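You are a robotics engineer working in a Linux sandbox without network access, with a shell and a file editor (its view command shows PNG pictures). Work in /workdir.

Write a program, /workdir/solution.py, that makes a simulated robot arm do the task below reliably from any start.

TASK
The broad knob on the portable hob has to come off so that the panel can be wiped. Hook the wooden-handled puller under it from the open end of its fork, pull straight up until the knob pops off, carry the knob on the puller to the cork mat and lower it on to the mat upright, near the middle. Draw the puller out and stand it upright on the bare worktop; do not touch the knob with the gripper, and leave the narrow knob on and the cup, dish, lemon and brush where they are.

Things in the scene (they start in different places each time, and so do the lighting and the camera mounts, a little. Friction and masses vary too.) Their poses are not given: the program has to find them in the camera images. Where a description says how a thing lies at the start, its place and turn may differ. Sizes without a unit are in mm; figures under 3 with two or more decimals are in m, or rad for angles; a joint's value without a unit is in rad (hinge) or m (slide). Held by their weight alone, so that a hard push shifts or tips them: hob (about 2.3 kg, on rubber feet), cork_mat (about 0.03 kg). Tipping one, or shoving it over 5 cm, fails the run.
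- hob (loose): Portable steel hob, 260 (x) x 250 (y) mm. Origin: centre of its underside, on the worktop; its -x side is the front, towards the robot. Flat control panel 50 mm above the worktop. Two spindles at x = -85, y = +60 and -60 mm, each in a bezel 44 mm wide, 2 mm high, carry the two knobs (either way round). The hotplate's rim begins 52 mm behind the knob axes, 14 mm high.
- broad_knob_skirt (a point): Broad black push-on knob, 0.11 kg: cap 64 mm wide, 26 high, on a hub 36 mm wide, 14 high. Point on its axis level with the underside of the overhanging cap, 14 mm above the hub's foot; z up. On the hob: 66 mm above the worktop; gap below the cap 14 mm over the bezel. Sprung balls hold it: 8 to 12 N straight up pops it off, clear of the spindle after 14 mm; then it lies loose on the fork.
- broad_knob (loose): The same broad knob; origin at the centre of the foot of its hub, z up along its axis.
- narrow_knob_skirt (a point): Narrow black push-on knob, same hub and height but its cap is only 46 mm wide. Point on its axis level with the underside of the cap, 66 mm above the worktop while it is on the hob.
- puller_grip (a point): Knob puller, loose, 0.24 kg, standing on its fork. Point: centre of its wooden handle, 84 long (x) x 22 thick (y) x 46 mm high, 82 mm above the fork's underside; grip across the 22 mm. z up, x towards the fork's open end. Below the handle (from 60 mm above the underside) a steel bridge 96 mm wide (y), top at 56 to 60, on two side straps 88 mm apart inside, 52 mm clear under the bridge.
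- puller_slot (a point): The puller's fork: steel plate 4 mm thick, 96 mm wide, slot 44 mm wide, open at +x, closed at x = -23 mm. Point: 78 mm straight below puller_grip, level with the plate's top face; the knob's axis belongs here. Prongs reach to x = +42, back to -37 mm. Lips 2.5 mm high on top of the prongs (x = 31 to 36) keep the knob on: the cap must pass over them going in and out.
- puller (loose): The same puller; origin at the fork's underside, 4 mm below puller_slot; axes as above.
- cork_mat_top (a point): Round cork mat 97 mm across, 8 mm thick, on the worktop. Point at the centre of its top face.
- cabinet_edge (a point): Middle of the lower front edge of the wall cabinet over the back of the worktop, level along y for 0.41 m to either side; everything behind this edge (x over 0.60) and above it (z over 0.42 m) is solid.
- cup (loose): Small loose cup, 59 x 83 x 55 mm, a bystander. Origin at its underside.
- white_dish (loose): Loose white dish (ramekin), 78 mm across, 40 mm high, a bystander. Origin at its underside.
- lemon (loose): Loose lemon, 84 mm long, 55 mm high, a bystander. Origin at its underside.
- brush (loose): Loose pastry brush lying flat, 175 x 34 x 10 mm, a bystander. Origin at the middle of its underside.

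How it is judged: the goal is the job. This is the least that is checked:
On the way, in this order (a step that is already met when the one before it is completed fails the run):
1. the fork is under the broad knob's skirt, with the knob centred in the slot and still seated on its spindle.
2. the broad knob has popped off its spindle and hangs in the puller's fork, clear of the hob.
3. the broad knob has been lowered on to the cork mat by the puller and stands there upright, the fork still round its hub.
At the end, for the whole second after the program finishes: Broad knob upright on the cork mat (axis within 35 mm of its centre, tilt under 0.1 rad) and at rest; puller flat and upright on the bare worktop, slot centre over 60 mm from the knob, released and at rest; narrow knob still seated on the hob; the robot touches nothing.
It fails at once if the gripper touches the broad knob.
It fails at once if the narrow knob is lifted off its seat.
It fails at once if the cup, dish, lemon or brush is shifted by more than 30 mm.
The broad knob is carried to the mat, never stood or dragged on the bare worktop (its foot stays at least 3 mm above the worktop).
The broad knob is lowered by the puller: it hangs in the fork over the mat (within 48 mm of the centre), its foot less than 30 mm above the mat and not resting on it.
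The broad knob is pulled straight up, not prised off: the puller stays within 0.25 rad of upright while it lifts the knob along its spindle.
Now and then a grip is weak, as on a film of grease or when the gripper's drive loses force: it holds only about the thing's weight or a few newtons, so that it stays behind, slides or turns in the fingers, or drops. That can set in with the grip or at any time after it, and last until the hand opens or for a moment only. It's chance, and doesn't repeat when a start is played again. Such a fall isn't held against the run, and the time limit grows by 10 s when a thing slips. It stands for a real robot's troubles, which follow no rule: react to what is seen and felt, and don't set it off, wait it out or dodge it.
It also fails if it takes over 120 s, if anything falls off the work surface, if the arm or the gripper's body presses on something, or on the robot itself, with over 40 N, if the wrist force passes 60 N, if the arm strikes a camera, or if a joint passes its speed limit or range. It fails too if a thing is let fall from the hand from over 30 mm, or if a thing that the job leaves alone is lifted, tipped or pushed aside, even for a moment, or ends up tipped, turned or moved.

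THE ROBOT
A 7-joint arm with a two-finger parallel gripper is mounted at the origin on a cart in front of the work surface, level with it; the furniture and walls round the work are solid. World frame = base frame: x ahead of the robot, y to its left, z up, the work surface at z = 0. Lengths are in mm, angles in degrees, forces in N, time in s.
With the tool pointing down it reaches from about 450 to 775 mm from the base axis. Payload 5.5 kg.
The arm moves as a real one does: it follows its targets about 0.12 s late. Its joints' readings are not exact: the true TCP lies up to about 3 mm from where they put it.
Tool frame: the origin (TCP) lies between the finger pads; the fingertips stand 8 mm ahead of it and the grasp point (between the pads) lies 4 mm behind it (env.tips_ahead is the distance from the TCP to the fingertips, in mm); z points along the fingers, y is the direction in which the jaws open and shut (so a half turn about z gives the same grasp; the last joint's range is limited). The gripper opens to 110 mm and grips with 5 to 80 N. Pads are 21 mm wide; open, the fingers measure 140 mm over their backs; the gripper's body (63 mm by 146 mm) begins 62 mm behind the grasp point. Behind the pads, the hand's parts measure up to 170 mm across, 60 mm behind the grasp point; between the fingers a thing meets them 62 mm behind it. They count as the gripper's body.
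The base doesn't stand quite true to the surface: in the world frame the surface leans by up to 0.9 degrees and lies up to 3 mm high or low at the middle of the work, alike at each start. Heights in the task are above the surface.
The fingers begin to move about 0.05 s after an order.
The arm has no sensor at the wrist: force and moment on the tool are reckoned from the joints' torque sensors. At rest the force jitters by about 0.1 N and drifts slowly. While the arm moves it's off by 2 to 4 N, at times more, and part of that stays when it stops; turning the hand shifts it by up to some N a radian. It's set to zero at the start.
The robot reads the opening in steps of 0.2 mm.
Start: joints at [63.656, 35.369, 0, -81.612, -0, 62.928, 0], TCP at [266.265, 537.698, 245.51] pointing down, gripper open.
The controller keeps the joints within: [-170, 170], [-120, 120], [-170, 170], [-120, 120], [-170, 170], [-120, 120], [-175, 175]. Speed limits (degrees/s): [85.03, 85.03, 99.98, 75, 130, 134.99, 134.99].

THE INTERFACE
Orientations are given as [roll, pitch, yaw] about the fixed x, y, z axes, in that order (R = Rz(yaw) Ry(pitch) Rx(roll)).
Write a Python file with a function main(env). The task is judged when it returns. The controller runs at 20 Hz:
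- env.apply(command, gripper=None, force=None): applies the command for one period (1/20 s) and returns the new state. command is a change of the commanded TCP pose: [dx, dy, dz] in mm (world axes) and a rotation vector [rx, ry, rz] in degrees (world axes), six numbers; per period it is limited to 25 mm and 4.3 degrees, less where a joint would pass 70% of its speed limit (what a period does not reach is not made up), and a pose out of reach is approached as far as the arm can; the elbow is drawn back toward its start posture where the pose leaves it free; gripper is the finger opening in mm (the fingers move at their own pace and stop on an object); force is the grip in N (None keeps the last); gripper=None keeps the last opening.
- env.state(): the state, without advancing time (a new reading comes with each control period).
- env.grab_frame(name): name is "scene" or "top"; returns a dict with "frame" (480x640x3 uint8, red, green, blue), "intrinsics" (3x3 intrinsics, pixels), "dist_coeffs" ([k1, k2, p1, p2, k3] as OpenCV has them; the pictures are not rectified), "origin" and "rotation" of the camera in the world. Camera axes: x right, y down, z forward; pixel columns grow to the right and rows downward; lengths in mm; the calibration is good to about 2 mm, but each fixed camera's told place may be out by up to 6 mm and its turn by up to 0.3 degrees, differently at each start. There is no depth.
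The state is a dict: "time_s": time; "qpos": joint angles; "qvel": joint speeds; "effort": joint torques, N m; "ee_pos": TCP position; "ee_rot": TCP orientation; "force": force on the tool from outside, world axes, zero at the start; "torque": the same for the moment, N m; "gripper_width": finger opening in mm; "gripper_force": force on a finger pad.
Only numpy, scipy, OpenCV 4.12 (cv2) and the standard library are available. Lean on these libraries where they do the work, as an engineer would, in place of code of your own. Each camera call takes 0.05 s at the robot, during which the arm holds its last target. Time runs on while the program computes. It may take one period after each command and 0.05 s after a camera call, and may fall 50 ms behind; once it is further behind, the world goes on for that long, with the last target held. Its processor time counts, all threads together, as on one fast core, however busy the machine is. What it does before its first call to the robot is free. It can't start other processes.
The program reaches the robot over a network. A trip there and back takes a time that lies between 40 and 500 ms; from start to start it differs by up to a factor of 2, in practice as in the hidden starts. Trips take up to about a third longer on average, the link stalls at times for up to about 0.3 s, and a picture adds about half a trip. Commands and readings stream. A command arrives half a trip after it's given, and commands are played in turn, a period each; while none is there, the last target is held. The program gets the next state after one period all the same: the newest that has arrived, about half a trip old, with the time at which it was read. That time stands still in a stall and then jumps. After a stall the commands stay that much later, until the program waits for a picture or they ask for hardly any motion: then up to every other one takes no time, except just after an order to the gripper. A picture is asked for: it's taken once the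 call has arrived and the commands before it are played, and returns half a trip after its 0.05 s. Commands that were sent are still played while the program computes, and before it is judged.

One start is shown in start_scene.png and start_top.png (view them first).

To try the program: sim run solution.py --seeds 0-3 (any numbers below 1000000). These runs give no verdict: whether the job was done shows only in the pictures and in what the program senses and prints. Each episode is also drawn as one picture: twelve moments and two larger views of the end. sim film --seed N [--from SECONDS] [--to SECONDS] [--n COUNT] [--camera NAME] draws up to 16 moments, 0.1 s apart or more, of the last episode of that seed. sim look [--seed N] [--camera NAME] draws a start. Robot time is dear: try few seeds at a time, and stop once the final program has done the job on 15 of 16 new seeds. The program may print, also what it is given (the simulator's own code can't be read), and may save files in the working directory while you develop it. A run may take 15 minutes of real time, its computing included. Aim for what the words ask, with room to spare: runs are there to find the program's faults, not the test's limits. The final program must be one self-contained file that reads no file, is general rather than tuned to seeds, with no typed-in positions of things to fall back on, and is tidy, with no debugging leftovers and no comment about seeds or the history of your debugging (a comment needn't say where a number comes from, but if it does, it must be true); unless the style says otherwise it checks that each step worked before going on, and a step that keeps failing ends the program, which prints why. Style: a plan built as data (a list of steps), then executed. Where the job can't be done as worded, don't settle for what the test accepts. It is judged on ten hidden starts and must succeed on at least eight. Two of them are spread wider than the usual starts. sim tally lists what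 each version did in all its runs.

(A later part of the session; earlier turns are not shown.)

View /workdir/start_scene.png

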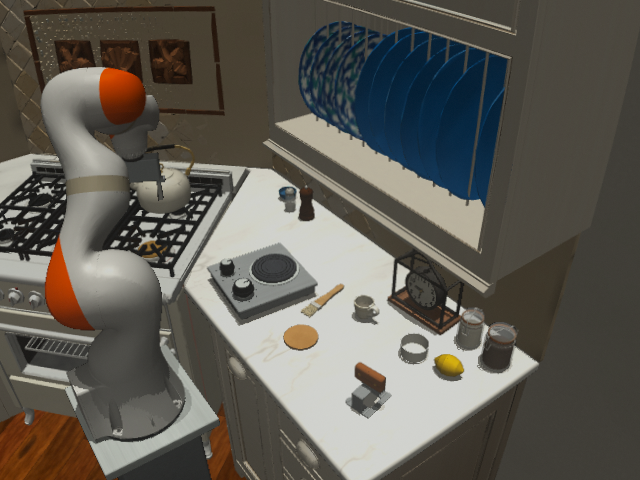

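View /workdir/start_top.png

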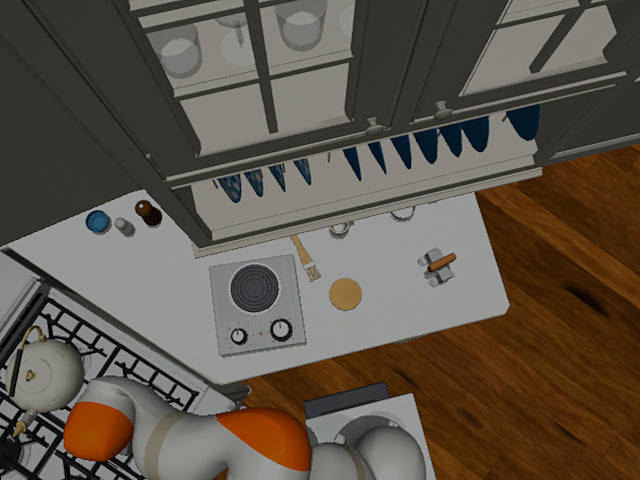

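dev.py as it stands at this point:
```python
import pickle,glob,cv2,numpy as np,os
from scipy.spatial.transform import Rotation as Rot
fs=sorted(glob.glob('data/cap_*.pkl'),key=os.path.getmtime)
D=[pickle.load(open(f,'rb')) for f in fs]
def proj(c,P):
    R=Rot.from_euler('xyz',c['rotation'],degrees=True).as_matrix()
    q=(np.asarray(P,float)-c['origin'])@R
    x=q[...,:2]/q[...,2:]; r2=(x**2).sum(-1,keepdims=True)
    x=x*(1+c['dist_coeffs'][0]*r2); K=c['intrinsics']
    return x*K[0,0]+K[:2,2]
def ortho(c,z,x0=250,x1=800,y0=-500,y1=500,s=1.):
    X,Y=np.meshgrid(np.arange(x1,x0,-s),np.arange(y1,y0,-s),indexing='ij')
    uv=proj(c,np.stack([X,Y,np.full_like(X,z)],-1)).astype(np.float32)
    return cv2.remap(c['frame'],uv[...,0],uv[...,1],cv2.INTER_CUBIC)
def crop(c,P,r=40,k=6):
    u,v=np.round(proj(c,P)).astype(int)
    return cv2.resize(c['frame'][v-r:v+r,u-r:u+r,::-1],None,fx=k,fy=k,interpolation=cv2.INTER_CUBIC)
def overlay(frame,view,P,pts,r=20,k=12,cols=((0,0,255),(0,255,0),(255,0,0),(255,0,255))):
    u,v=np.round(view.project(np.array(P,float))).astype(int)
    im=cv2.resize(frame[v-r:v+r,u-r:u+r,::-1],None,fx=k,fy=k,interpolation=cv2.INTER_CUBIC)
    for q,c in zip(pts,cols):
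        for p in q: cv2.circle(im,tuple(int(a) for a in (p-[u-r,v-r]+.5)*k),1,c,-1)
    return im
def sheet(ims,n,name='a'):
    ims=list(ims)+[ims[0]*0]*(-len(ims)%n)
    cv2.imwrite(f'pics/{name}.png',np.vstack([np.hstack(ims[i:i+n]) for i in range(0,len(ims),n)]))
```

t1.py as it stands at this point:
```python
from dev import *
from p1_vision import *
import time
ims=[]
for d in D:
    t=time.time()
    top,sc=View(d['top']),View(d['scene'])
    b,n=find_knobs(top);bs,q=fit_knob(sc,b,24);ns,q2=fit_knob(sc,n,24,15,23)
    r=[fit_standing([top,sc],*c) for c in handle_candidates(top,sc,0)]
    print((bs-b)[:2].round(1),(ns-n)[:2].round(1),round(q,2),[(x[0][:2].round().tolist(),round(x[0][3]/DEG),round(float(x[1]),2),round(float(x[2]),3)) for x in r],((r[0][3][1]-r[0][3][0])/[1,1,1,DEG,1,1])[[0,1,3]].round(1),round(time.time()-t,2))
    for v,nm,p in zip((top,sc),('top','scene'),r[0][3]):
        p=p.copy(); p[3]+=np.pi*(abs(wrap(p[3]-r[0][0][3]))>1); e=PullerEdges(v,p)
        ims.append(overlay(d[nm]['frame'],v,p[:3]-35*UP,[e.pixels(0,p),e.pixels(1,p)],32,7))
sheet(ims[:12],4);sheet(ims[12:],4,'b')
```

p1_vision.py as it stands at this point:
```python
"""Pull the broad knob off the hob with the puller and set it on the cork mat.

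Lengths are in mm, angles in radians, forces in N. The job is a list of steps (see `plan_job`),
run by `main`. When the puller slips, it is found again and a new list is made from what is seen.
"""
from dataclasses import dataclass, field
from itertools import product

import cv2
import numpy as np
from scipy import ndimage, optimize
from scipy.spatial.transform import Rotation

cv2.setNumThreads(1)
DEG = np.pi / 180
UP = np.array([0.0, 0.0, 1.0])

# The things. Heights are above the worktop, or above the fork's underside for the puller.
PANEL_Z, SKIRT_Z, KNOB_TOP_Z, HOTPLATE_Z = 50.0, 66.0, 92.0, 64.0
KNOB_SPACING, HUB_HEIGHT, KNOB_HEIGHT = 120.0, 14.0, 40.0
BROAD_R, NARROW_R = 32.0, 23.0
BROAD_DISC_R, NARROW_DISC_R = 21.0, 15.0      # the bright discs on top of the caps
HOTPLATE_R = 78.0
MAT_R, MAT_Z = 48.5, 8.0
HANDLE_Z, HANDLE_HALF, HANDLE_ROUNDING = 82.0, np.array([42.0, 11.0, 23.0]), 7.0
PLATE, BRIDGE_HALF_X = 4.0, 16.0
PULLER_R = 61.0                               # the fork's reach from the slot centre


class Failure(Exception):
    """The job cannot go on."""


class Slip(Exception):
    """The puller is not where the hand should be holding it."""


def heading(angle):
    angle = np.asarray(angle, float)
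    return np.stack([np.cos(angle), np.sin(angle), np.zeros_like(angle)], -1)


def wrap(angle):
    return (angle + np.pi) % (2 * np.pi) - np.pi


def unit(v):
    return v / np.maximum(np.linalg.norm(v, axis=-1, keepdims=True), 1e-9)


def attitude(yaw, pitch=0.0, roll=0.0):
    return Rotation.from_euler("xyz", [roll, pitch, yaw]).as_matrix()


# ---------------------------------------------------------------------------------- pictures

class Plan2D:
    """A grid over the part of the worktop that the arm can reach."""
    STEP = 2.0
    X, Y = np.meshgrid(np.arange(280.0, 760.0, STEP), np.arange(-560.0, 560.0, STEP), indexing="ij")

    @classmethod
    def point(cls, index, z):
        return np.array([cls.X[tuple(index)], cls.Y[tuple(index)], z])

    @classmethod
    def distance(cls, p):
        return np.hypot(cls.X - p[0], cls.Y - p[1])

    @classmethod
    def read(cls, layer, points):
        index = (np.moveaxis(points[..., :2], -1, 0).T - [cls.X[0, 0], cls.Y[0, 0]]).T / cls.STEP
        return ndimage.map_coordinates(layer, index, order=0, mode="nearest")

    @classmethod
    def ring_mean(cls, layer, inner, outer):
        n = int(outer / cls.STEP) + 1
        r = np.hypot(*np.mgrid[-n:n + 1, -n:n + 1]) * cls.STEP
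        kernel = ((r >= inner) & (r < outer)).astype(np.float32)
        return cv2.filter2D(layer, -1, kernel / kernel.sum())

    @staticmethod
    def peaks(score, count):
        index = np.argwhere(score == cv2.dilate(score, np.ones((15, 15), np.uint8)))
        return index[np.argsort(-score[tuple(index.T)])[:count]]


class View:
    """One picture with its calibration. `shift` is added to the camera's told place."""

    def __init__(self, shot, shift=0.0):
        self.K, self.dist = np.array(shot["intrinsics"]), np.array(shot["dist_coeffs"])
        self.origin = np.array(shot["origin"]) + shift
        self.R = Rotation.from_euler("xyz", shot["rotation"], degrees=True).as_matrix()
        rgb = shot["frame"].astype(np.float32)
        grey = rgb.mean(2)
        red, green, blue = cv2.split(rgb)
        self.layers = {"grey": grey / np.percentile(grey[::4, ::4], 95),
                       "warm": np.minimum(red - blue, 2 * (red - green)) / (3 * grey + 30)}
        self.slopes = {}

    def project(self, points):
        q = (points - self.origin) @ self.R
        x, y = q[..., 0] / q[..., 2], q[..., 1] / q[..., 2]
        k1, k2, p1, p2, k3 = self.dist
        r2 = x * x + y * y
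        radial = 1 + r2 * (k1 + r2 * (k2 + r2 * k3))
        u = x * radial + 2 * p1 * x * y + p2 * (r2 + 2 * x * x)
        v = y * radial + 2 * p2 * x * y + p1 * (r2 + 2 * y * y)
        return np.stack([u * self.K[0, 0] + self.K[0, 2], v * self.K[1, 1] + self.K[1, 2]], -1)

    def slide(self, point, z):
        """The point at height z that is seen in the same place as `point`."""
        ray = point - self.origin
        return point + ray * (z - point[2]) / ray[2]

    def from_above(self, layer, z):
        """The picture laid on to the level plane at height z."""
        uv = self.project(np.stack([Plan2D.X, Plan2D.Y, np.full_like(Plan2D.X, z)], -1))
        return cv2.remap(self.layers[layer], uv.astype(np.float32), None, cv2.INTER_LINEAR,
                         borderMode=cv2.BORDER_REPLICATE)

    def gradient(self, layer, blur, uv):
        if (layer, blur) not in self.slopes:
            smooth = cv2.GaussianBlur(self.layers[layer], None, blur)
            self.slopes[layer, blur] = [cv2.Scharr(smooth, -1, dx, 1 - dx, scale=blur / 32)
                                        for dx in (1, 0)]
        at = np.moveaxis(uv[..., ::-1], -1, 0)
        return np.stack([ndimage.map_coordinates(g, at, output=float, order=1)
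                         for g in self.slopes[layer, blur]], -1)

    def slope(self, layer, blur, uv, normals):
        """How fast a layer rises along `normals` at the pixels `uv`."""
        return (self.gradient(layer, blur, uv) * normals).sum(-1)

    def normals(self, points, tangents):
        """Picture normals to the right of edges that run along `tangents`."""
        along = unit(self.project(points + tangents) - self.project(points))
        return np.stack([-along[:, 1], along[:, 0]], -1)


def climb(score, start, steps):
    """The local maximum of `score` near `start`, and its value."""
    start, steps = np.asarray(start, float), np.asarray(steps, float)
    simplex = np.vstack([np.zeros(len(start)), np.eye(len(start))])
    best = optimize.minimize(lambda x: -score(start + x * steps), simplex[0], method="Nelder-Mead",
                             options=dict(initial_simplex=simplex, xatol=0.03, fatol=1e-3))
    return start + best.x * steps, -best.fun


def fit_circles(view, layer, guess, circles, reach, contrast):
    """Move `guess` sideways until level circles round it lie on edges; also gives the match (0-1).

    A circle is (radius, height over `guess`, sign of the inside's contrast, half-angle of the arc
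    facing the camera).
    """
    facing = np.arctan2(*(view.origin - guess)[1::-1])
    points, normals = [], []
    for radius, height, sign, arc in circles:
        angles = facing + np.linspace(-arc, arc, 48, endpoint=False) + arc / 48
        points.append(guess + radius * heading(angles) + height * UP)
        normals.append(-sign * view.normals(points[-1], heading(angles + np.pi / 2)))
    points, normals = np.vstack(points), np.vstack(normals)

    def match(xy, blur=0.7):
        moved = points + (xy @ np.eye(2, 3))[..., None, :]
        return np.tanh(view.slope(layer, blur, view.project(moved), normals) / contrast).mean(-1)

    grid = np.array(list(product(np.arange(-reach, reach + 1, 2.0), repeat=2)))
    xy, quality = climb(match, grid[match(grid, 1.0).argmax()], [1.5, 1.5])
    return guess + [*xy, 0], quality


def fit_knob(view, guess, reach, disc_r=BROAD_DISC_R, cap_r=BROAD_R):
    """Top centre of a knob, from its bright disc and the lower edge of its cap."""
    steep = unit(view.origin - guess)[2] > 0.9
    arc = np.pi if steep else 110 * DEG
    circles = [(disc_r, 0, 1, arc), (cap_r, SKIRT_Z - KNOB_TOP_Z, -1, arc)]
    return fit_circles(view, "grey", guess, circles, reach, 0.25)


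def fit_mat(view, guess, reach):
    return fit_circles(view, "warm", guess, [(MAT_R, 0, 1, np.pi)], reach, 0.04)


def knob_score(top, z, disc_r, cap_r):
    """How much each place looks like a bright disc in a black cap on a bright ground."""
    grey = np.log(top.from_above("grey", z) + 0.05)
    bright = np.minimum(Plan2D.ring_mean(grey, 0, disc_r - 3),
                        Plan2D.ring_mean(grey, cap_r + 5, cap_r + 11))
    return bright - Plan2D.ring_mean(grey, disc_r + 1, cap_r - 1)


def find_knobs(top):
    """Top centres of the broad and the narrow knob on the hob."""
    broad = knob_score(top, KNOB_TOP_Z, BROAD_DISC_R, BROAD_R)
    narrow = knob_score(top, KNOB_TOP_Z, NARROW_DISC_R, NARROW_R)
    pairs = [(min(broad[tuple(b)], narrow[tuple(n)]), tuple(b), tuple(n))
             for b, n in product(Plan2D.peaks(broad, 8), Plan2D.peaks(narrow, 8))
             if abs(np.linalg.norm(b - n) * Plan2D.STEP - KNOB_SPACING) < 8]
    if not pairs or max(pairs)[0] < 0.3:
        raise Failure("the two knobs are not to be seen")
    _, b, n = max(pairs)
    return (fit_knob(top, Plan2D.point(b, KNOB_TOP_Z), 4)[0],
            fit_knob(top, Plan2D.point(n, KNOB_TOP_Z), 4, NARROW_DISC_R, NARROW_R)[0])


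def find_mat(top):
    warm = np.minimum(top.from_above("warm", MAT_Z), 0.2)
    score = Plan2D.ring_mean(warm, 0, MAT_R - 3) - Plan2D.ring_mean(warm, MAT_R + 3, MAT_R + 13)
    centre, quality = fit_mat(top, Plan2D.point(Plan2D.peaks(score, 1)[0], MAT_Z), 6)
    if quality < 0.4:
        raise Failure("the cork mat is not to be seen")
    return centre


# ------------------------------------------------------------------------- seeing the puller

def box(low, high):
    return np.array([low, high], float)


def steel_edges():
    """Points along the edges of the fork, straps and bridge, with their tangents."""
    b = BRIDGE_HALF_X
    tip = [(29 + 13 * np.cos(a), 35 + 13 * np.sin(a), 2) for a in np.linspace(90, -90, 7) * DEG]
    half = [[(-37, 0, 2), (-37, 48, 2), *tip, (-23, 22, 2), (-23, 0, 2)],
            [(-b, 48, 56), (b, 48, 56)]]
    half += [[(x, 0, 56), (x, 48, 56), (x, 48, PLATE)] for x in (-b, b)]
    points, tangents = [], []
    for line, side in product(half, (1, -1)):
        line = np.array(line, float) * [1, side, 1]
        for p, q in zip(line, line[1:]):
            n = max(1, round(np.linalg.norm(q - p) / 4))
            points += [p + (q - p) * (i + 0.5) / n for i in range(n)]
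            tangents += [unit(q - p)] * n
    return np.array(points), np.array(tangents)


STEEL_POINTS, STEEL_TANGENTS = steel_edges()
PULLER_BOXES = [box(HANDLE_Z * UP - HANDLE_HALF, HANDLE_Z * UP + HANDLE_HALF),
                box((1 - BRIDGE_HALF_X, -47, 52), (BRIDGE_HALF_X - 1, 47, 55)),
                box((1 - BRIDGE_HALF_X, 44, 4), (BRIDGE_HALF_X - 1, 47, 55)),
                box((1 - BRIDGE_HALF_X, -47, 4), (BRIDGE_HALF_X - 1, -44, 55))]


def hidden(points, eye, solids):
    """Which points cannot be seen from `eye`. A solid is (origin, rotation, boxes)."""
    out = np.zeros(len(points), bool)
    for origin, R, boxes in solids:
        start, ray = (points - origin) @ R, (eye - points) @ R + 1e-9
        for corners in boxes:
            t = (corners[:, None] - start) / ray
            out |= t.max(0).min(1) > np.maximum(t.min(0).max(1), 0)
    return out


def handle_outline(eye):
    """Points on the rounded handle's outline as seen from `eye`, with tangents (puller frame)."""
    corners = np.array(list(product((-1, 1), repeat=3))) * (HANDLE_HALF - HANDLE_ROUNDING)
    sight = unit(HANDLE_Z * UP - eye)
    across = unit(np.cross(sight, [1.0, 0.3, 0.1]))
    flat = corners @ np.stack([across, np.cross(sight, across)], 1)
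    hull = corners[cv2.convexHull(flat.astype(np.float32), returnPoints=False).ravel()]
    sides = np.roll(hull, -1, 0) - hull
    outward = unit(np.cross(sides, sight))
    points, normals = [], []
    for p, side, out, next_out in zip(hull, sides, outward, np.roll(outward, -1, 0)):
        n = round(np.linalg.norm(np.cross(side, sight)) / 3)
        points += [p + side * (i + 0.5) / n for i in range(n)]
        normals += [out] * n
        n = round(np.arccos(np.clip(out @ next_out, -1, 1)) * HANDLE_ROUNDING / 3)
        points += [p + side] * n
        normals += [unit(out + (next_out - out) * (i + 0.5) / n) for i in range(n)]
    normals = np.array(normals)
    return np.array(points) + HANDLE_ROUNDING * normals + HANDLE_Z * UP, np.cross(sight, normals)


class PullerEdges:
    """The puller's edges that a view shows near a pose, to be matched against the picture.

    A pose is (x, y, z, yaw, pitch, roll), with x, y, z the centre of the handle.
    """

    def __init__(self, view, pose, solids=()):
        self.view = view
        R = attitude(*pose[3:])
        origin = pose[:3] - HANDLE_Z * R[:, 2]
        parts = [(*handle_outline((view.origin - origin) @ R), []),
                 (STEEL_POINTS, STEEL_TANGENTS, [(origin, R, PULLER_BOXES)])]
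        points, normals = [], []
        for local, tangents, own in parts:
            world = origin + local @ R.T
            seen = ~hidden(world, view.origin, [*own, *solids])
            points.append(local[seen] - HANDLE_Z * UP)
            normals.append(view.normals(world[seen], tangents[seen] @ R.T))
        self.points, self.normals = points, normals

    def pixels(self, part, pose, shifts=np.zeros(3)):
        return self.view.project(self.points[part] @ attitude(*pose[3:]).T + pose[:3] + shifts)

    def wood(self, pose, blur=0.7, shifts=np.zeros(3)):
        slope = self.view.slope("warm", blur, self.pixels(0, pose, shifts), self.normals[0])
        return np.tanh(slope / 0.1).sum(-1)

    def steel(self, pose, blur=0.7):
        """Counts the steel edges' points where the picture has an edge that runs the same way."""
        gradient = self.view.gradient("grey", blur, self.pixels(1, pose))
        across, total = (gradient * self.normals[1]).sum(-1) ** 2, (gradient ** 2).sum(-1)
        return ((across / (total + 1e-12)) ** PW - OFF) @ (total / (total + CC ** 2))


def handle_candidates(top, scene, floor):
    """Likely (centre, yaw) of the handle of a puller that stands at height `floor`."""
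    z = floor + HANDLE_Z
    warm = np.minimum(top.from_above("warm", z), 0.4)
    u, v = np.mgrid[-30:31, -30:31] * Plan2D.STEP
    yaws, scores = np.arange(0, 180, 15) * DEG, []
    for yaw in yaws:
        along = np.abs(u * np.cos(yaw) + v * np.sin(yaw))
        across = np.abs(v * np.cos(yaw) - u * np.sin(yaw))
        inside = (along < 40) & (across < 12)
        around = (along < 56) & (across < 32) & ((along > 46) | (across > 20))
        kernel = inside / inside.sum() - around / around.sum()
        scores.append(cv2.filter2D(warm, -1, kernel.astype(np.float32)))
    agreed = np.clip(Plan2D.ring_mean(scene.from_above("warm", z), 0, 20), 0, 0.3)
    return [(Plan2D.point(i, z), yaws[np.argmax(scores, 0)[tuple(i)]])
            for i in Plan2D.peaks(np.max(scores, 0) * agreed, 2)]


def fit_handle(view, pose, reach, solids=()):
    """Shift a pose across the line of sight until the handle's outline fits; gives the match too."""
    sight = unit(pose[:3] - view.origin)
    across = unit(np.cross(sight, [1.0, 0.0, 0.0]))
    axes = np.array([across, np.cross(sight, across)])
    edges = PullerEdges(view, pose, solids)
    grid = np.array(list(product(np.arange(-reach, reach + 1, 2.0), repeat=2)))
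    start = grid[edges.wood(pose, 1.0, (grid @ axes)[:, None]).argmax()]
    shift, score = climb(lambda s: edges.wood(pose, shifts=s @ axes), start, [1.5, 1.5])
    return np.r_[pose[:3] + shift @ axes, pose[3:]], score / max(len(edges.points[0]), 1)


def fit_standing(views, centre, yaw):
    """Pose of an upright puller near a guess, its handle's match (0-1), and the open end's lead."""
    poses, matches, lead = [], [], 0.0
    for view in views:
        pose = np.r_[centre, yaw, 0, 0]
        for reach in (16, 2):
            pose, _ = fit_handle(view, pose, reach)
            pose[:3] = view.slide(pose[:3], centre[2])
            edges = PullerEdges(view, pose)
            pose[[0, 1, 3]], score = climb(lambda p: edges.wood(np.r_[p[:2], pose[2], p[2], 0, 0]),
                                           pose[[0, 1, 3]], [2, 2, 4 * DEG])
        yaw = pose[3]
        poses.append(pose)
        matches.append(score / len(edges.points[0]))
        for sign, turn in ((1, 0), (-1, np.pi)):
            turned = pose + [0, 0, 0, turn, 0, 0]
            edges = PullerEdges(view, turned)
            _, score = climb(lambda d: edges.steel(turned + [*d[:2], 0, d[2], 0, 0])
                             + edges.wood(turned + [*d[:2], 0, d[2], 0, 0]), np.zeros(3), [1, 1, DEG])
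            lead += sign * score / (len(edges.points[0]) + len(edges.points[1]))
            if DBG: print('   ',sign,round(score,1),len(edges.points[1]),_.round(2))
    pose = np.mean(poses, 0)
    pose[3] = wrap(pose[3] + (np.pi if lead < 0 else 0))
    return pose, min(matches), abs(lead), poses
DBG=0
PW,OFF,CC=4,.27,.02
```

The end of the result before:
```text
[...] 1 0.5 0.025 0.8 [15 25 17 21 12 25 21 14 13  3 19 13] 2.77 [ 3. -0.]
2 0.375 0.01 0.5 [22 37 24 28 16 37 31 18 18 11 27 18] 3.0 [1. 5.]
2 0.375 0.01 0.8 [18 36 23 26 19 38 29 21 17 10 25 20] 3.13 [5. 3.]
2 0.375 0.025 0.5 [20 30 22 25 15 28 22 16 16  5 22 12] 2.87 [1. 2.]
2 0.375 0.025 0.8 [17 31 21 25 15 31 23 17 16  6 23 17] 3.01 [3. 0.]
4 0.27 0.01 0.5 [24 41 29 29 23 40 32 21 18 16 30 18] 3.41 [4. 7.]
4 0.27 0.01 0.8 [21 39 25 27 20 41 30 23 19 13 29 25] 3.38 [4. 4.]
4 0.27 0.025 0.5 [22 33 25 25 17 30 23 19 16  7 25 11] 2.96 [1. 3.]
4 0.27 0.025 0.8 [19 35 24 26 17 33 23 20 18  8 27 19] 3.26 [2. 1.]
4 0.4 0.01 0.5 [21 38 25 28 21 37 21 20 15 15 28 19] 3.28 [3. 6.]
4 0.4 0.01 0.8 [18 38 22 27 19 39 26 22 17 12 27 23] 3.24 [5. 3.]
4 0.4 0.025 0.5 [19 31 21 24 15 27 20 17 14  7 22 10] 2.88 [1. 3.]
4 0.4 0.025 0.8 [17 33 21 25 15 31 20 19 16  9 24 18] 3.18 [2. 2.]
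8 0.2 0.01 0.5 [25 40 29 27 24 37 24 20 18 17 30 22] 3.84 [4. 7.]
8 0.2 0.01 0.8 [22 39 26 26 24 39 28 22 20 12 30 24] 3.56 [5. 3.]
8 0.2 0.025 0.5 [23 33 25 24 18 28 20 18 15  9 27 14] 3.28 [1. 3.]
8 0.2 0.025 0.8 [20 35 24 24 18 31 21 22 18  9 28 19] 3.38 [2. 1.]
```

```bash
cd /workdir; python3 - <<'E'
s=open('p1_vision.py').read()
s=s.replace("PW,OFF,CC=4,.27,.02\n","").replace("DBG=0\n","").replace("** PW - OFF","** 6 - 0.23").replace("CC ** 2","0.01 ** 2").replace("def steel(self, pose, blur=0.7)","def steel(self, pose, blur=0.6)")
s=s.replace("            if DBG: print('   ',sign,round(score,1),len(edges.points[1]),_.round(2))\n","")
s=s.replace("lead += sign * score / (len(edges.points[0]) + len(edges.points[1]))","lead += sign * score")
s=s.replace('''2 * (red - green)) / (3 * grey + 30)}''','''2 * (red - green)) / (3 * grey + 30),
                       "yellow": (red - blue) / (3 * grey + 30)}''')
a=s.index("# ------------------------------------------------------------------------- seeing the puller")
s=s[:a]+'''def find_rim(views, radius, z):
    """Centre of the level circle of this size and height whose edge shows best."""
    n = int(radius / Plan2D.STEP) + 2
    u, v = np.mgrid[-n:n + 1, -n:n + 1] * Plan2D.STEP
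    ring = np.exp(2j * np.arctan2(v, u)) * (np.abs(np.hypot(u, v) - radius) < 3)
    score = 0
    for view in views:
        du, dv = np.gradient(cv2.GaussianBlur(view.from_above("grey", z), None, 1.0))
        edge = (du + 1j * dv) ** 2 / (du ** 2 + dv ** 2 + 0.01 ** 2)
        score = score + cv2.filter2D(edge.real, -1, ring.real) + cv2.filter2D(edge.imag, -1, ring.imag)
    return Plan2D.point(Plan2D.peaks(score, 1)[0], z)


def find_clutter(top, scene, mat, handle):
    """Distance of each place from the cup, dish, lemon and brush, and from the worktop's edge."""
    yellow = top.from_above("yellow", 0)
    known = (Plan2D.distance(mat) < MAT_R + 6) | (Plan2D.distance(top.slide(handle, 0)) < 58)
    worktop = np.median(yellow[Plan2D.distance(mat) < 150])
    taken = ndimage.binary_opening((yellow > worktop + 0.05) & ~known, iterations=2)
    for rim_r, rim_z, extent in ((27, 55, 55), (37, 40, 40)):      # the cup, the dish
        taken |= Plan2D.distance(find_rim((top, scene), rim_r, rim_z)) < extent
    return ndimage.distance_transform_edt(~taken) * Plan2D.STEP


'''+s[a:]
open('p1_vision.py','w').write(s)
E
cat > t1.py <<'E'
from dev import *
from p1_vision import *
import time
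ims=[]
for d in D:
    top,sc=View(d['top']),View(d['scene'])
    m=find_mat(top);ms,_=fit_mat(sc,m,24)
    top,sc=View(d['top'],(ms-m)/2),View(d['scene'],(m-ms)/2)
    h=handle_candidates(top,sc,0)[0][0]
    c=find_clutter(top,sc,(m+ms)/2,h)
    im=cv2.cvtColor((np.clip(top.from_above('grey',0)*.5+sc.from_above('grey',0)*.3,0,1)*255).astype(np.uint8),cv2.COLOR_GRAY2BGR)
    im[(c>0)&(c<3)]=(0,0,255); ims.append(im[::-1,::-1])
sheet(ims,3)
E
python3 t1.py
```

View /workdir/pics/a.png

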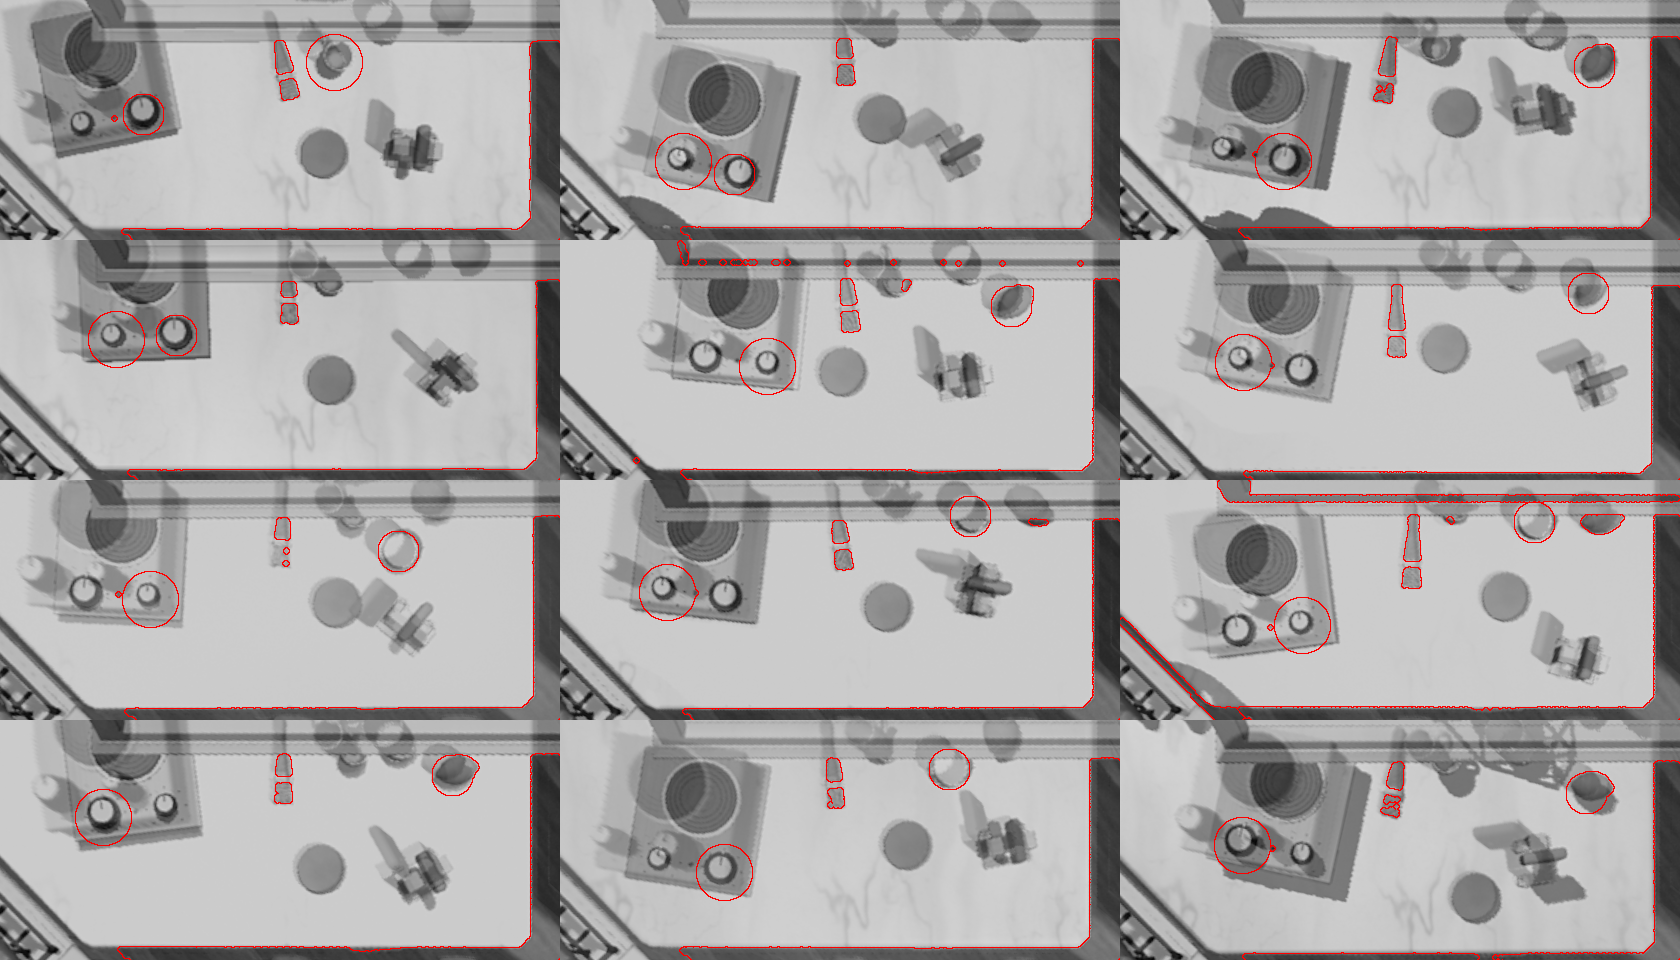

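```bash
cd /workdir; python3 - <<'E'
s=open('p1_vision.py').read()
s=s.replace("def find_rim(views, radius, z):","def find_rim(views, radius, z, allowed):")
s=s.replace("Plan2D.point(Plan2D.peaks(score, 1)[0], z)\n\n\ndef find_clutter(top, scene, mat, handle):","Plan2D.point(Plan2D.peaks(score * allowed, 1)[0], z)\n\n\ndef find_clutter(top, scene, hob_distance, mat, handle):")
s=s.replace('''    known = (Plan2D.distance(mat) < MAT_R + 6) | (Plan2D.distance(top.slide(handle, 0)) < 58)
''','''    known = ((hob_distance < 10) | (Plan2D.distance(mat) < MAT_R + 6)
             | (Plan2D.distance(top.slide(handle, 0)) < 58))
''')
s=s.replace('''    for rim_r, rim_z, extent in ((27, 55, 55), (37, 40, 40)):      # the cup, the dish
        taken |= Plan2D.distance(find_rim((top, scene), rim_r, rim_z)) < extent
''','''    for rim_r, rim_z, extent in ((37, 40, 42), (27, 55, 55)):      # the dish, the cup
        allowed = ndimage.distance_transform_edt(~(taken | known)) * Plan2D.STEP > 12
        taken |= Plan2D.distance(find_rim((top, scene), rim_r, rim_z, allowed)) < extent
    taken |= Plan2D.X > top.slide(CABINET_EDGE, 0)[0] - 25         # hidden from above
''')
s=s.replace("HOTPLATE_R = 78.0\n","HOTPLATE_R = 78.0\nCABINET_EDGE = np.array([600.0, 0.0, 420.0])\n")
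open('p1_vision.py','w').write(s)
E
sed -i 's/c=find_clutter(top,sc,/b,n=find_knobs(top);c=find_clutter(top,sc,Plan2D.distance((b+n)\/2+[85,0,0])-140,/' t1.py; python3 t1.py
```

View /workdir/pics/a.png

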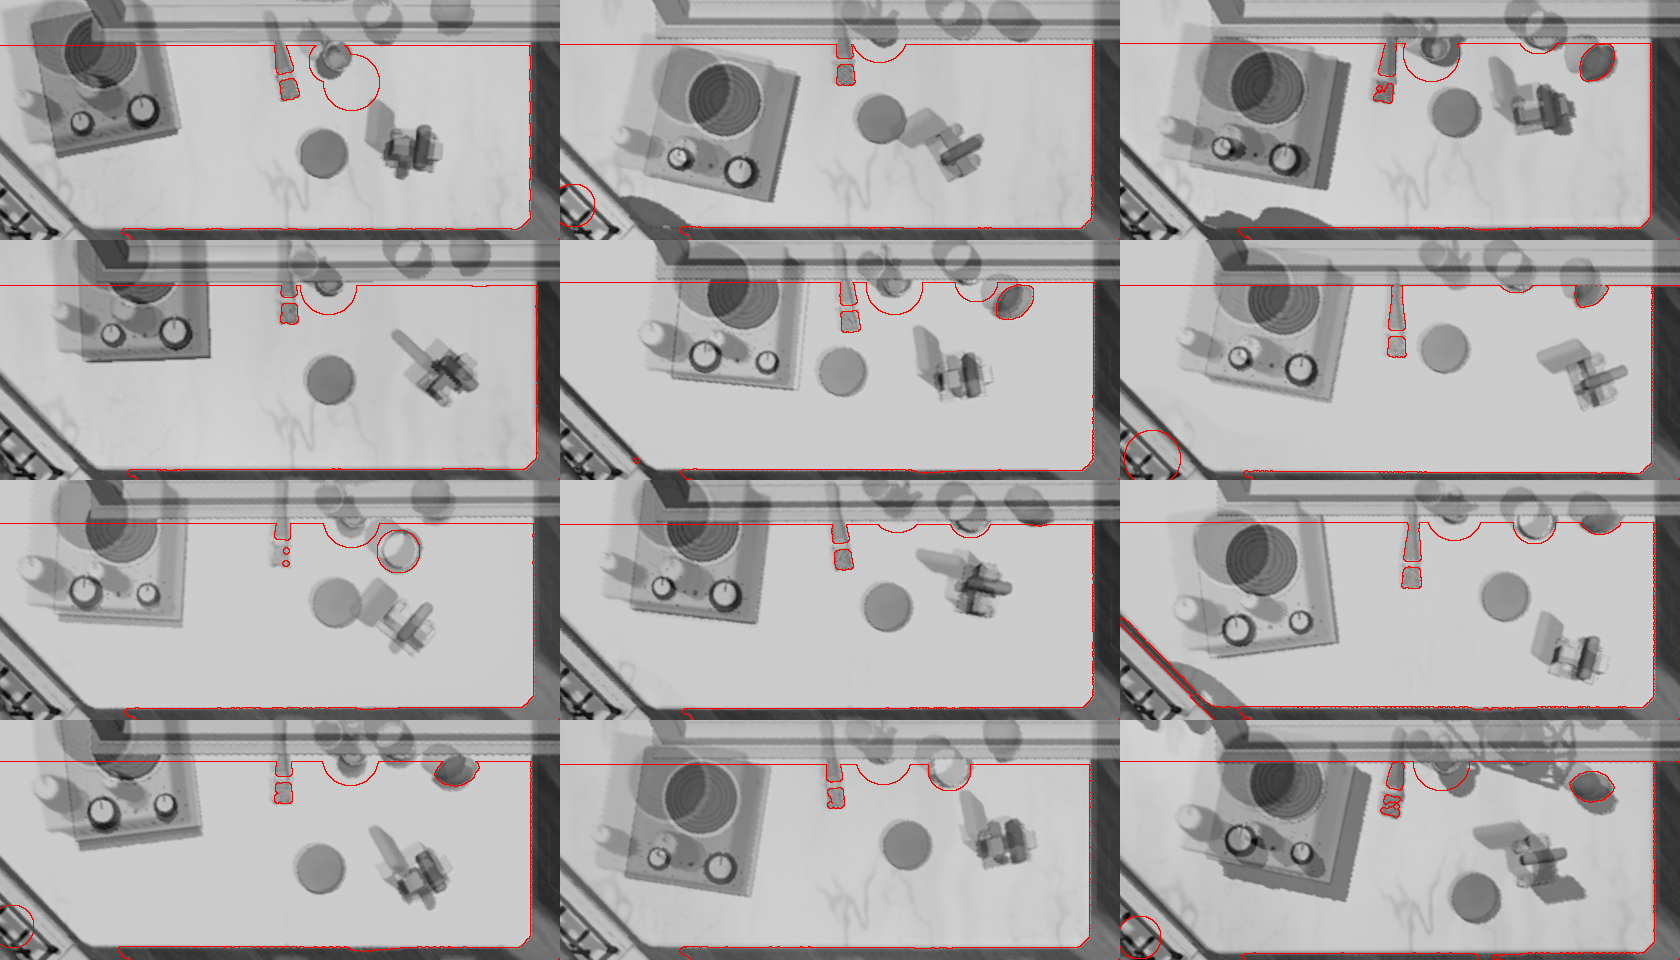

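```bash
cd /workdir; python3 - <<'E'
s=open('p1_vision.py').read()
s=s.replace("((37, 40, 42), (27, 55, 55)):      # the dish, the cup","((27, 55, 55), (37, 40, 42)):      # the cup, the dish")
s=s.replace("Plan2D.STEP > 12\n","Plan2D.STEP > 12\n        allowed &= Plan2D.distance(mat) < 350\n").replace("worktop + 0.05","worktop + 0.04")
open('p1_vision.py','w').write(s)
E
cat > p2_arm.py <<'E'


# ----------------------------------------------------------------------------------- the arm
# A hand pose is (x, y, z, yaw, tilt): the grasp point, the direction of the handle it would hold,
# and the lean about the jaw axis (positive with the wrist behind the grasp point).

SHOULDER, UPPER_ARM, FOREARM, WRIST_TO_GRASP = 360.0 * UP, 420.0, 400.0, 271.5
GRASP_TO_TCP, PERIOD = 4.0, 0.05
FOLDED_REACH = 411.0                          # shoulder to wrist with the elbow at its limit
HAND_BOXES = [box((-13, 10, -66), (13, 28, 14)), box((-13, -28, -66), (13, -10, 14)),
              box((-34, -85, -220), (34, 85, -58))]


def tool_axis(hand):
    tilt = hand[..., 4:5]
    return heading(hand[..., 3]) * np.sin(tilt) - UP * np.cos(tilt)


def tool_rotation(hand):
    return attitude(hand[3], -hand[4]) @ np.diag([-1.0, 1.0, -1.0])


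def hand_pose(point, yaw, tilt):
    """Hand poses with the turn of the last joint nearest to its middle."""
    point = np.asarray(point, float)
    azimuth = np.arctan2(point[..., 1], point[..., 0])
    parts = np.broadcast_arrays(*np.moveaxis(point, -1, 0), azimuth + wrap(yaw - azimuth), tilt)
    return np.stack(parts, -1)


def room(hand):
    """How far hand poses are from the arm's limits and from the cabinet (mm, or degrees)."""
    axis = tool_axis(hand)
    wrist = hand[..., :3] - WRIST_TO_GRASP * axis
    reach = np.linalg.norm(wrist - SHOULDER, axis=-1, keepdims=True)
    outward = (wrist - SHOULDER) / reach
    along = (reach ** 2 + UPPER_ARM ** 2 - FOREARM ** 2) / (2 * reach)
    elbow = SHOULDER + along * outward + unit(UP - outward * outward[..., 2:]) * np.sqrt(
        np.maximum(UPPER_ARM ** 2 - along ** 2, 0))
    forearm = unit(wrist - elbow)
    hinge = unit(np.cross(forearm, axis))
    bend = np.arccos(np.clip((forearm * axis).sum(-1), -1, 1))
    jaws = heading(hand[..., 3] + np.pi / 2)
    twist = hand[..., 3] - np.arctan2(wrist[..., 1], wrist[..., 0])
    last_joint = np.arctan2((np.cross(jaws, hinge) * axis).sum(-1), (jaws * hinge).sum(-1))
    last_joint = twist + wrap(-last_joint - twist)
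    margins = [2 * (reach[..., 0] - FOLDED_REACH), 780 - reach[..., 0], 680 - wrist[..., 0],
               115 - bend / DEG, 3 * (bend / DEG - 8), 165 - np.abs(last_joint) / DEG]
    for centre, radius in ((wrist, 80), (wrist + 60 * hinge, 55), (wrist - 60 * hinge, 55),
                           (wrist + 80 * axis, 60), (wrist - 110 * forearm, 75),
                           (wrist - 220 * forearm, 70)):
        gap = (CABINET_EDGE - centre)[..., ::2]
        margins.append(np.linalg.norm(np.maximum(gap, 0), axis=-1)
                       + np.minimum(gap.max(-1), 0) - radius)
    return np.min(margins, 0)


class Arm:
    """Streams hand poses to the controller and waits for the readings to catch up."""

    def __init__(self, env):
        self.env = env
        self.state = env.state()
        self.sent = self.measured()
        point, R = self.sent[0] - GRASP_TO_TCP * self.sent[1][:, 2], self.sent[1]
        self.hand = hand_pose(point, np.arctan2(-R[1, 0], -R[0, 0]), 0.0)

    def measured(self):
        return (np.array(self.state["ee_pos"]),
                Rotation.from_euler("xyz", self.state["ee_rot"], degrees=True).as_matrix())

    @property
    def point(self):
        """The grasp point as last read."""
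        tcp, R = self.measured()
        return tcp - GRASP_TO_TCP * R[:, 2]

    @property
    def force(self):
        return np.array(self.state["force"])

    def send(self, hand, **gripper):
        R = tool_rotation(hand)
        tcp = hand[:3] + GRASP_TO_TCP * R[:, 2]
        turn = Rotation.from_matrix(R @ self.sent[1].T).as_rotvec(degrees=True)
        self.state = self.env.apply([*(tcp - self.sent[0]), *turn], **gripper)
        self.sent, self.hand = (tcp, R), np.array(hand)

    def hold(self, seconds):
        for _ in range(round(seconds / PERIOD)):
            self.send(self.hand)

    def error(self):
        """Distance from the target, with a degree counted as 2 mm."""
        tcp, R = self.measured()
        return (np.linalg.norm(tcp - self.sent[0])
                + 2 * Rotation.from_matrix(R @ self.sent[1].T).magnitude() / DEG)

    def settle(self, tolerance=0.6):
        """Wait for the arm to reach its target; False if it comes to rest elsewhere."""
        since = self.state["time_s"]
        while self.error() > tolerance:
            self.send(self.hand)
            if np.abs(self.state["qvel"]).max() > 0.5:
                since = self.state["time_s"]
            if self.state["time_s"] > since + 1.2:
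                return False
        return True

    def stream(self, path, speed, watch=None):
        """Run smoothly along hand poses; stops and returns True as soon as `watch()` is true."""
        path = np.vstack([self.hand, path])
        steps = np.diff(path, axis=0)
        cost = np.hypot(np.linalg.norm(steps[:, :3], axis=1) / speed,
                        np.linalg.norm(steps[:, 3:], axis=1) / (60 * DEG)) + 1e-6
        clock = np.r_[0, np.cumsum(cost)]
        times = np.arange(1, clock[-1] / PERIOD + 1) * PERIOD
        poses = np.stack([np.interp(times, clock, column) for column in path.T], 1)
        ease = 1 + int(min(speed, 280) / 40)
        padded = np.vstack([np.tile(path[0], (ease - 1, 1)), poses, np.tile(path[-1], (ease - 1, 1))])
        for i in range(len(padded) - ease + 1):
            self.send(padded[i:i + ease].mean(0))
            if watch and watch():
                return True
        return False
E
cat > x1.py <<'E'
import sys; sys.path.insert(0,'/workdir')
exec(open('/workdir/p1_vision.py').read()+open('/workdir/p2_arm.py').read())
from rec import Rec
def main(env):
    env=Rec(env)
    try: run(env)
    finally: env.save()
def run(env):
    arm=Arm(env)
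    top,sc=View(env.grab_frame('top')),View(env.grab_frame('scene'))
    b,n=find_knobs(top); bs,_=fit_knob(sc,b,24)
    pose,*_=fit_standing([top,sc],*handle_candidates(top,sc,0)[0])
    print(b,bs,pose)
    t=15*DEG
    def go(p,y,sp=200):
        h=hand_pose(p,y,t); print('go',h.round(2),room(h).round(),end=' '); arm.stream([h],sp); print(arm.settle(),round(arm.error(),2),arm.state['qpos'].round(),arm.force.round(1),arm.state['time_s'])
    go([540,280,200],.3) if 0 else None
    go([500,280,170],.3); go([520,0,160],0); go(pose[:3]+55*UP,pose[3]); go(pose[:3]+2*UP,pose[3],80)
    arm.send(arm.hand,gripper=0,force=70); arm.hold(2.5); print(arm.state)
    env.grab_frame('scene')
    go(pose[:3]+30*UP,pose[3],80);env.grab_frame('scene')
    go([520,0,160],0)
    side=np.arctan2(*(n-b)[1::-1]); yaw0=side-np.sign(side)*np.pi/2
    for y in (-20,50,15):
        y=yaw0+y*DEG*np.sign(side)
        p=bs-80*heading(y); p[2]=84+105; go(p,y); env.grab_frame('scene'); env.grab_frame('top')
    p[2]=84+65; go(p,y,60); env.grab_frame('scene')
    p=p+8*heading(y); go(p,y,60)
    f0=arm.force
    env.mark('touch')
    arm.stream([arm.hand-[0,0,25,0,0]],4,lambda:arm.force[2]-f0[2]>6); arm.hold(1.5); print(arm.hand,arm.point,arm.force)
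    env.grab_frame('scene')
    arm.stream([arm.hand+[0,0,7,0,0]],4);arm.hold(1);env.grab_frame('scene')
E
cat > rec.py <<'E'
import pickle,hashlib,numpy as np
class Rec:
    def __init__(s,env): s.env=env; s.log=[]; s.frames=[]; s.marks=[]; s.tips_ahead=env.tips_ahead; s.cum=np.zeros(3)
    def state(s): return s.env.state()
    def apply(s,c,**k):
        st=s.env.apply(c,**k); s.cum=s.cum+c[:3]; s.log.append(dict(st,cum=s.cum,k=k)); return st
    def grab_frame(s,n):
        f=s.env.grab_frame(n); s.frames.append(dict(f,name=n,state=s.env.state(),i=len(s.log))); return f
    def mark(s,m): s.marks.append((len(s.log),m))
    def save(s):
        h='%d_%d'%tuple(abs(s.frames[0]['origin'][:2])*10)
        pickle.dump((s.log,s.frames,s.marks),open(f'/workdir/data/run_{h}.pkl','wb')); print('saved',h)
E
sim run x1.py --seeds 1
```

```text
seed 1: ran (37.83 s, 0.9 s of it while the program computed)
  peaks (forces smoothed over 0.04 s; joint_speed as a share of its limit): {'wrist_N': 32.18, 'joint_speed': 0.6}
  printed:
    [524.01754665 270.03918028  92.        ] [531.96928692 264.84084463  92.        ] [ 4.57334461e+02 -2.63243468e+02  8.20000000e+01 -1.02577278e-01
      0.00000000e+00  0.00000000e+00]
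    go [5.0e+02 2.8e+02 1.7e+02 3.0e-01 2.6e-01] 67.0 True 0.33 [  39.   32.  -11. -103.    5.   30.   10.] [-4.4 -0.2 -1.2] 4.275
    go [5.2e+02 0.0e+00 1.6e+02 0.0e+00 2.6e-01] 49.0 True 0.47 [   6.   28.   -7. -113.    8.   25.   -7.] [-7.   0.8 -1.2] 6.375
    go [ 4.5733e+02 -2.6324e+02  1.3700e+02 -1.0000e-01  2.6000e-01] 51.0 True 0.3 [ -36.   32.    3. -111.   13.   25.  -39.] [-6.6  0.2 -0.6] 8.425
    go [ 4.5733e+02 -2.6324e+02  8.4000e+01 -1.0000e-01  2.6000e-01] 32.0 True 0.28 [ -38.   38.    5. -111.   12.   18.  -39.] [-5.4  1.1  0.5] 9.625
    {'time_s': 12.175, 'qpos': array([ -38.64646436,   38.3910219 ,    6.45697282, -111.02013534,
              9.93414365,   17.73196748,  -37.28862266]), 'qvel': array([-0.3549479 ,  0.05159815,  0.39342841,  0.03551156, -0.79026649,
           -0.09436766,  0.69522128]), 'effort': array([  1.60450646, -51.84774441,   2.85838664,  16.34681729,
             0.24659466,  -1.283645  ,   0.15086643]), 'ee_pos': array([ 458.45612796, -263.40946356,   80.23295394]), 'ee_rot': array([-179.99019156,   15.01520779,  174.1258552 ]), 'force': array([-6.04860602,  0.80688655,  3.66458322]), 'torque': array([-0.1363047 ,  0.62029812,  0.09403816]), 'gripper_force': 69.75854516029358, 'gripper_width': 21.78}
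    go [ 4.5733e+02 -2.6324e+02  1.1200e+02 -1.0000e-01  2.6000e-01] 42.0 True 0.46 [ -39.   35.    6. -111.    9.   21.  -36.] [-5.1  0.9 -2.3] 13.4583
    go [5.2e+02 0.0e+00 1.6e+02 0.0e+00 2.6e-01] 49.0 True 0.45 [   2.   28.   -3. -113.    4.   24.   -3.] [-7.1  0.5 -3.5] 15.9333
    go [ 4.5287e+02  2.7681e+02  1.8900e+02 -1.5000e-01  2.6000e-01] 79.0 True 0.6 [  48.   28.  -14. -107.   -7.   35.   50.] [-7.1  1.  -3.4] 18.0333
    go [4.9367e+02 1.9461e+02 1.8900e+02 1.0700e+00 2.6000e-01] 60.0 True 0.39 [  -0.   29.   21. -107.    1.   35.  -45.] [-1.1 -0.9 -2.4] 20.8417
    go [4.6031e+02 2.2928e+02 1.8900e+02 4.6000e-01 2.6000e-01] 60.0 True 0.52 [  26.   24.    0. -113.   -0.   28.    0.] [-3.4  0.3 -2.3] 23.0083
    go [4.6031e+02 2.2928e+02 1.4900e+02 4.6000e-01 2.6000e-01] 43.0 True 0.28 [  26.   29.    0. -114.   -0.   22.    0.] [-2.3 -0.6 -3. ] 25.0167
    go [4.6747e+02 2.3283e+02 1.4900e+02 4.6000e-01 2.6000e-01] 45.0 True 0.44 [  26.   29.    0. -113.   -0.   23.    0.] [-2.2 -1.7 -3.2] 26.0417
    [4.67474363e+02 2.32834521e+02 1.28200003e+02 4.60652038e-01
     2.61799388e-01] [468.33385661 233.26618729 129.10667735] [-8.89386311 -3.01717102 31.38678104]
    saved 2908_1220
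seed 1 drawn, picture: /workdir/pics/film_13_1.png
1 run
```

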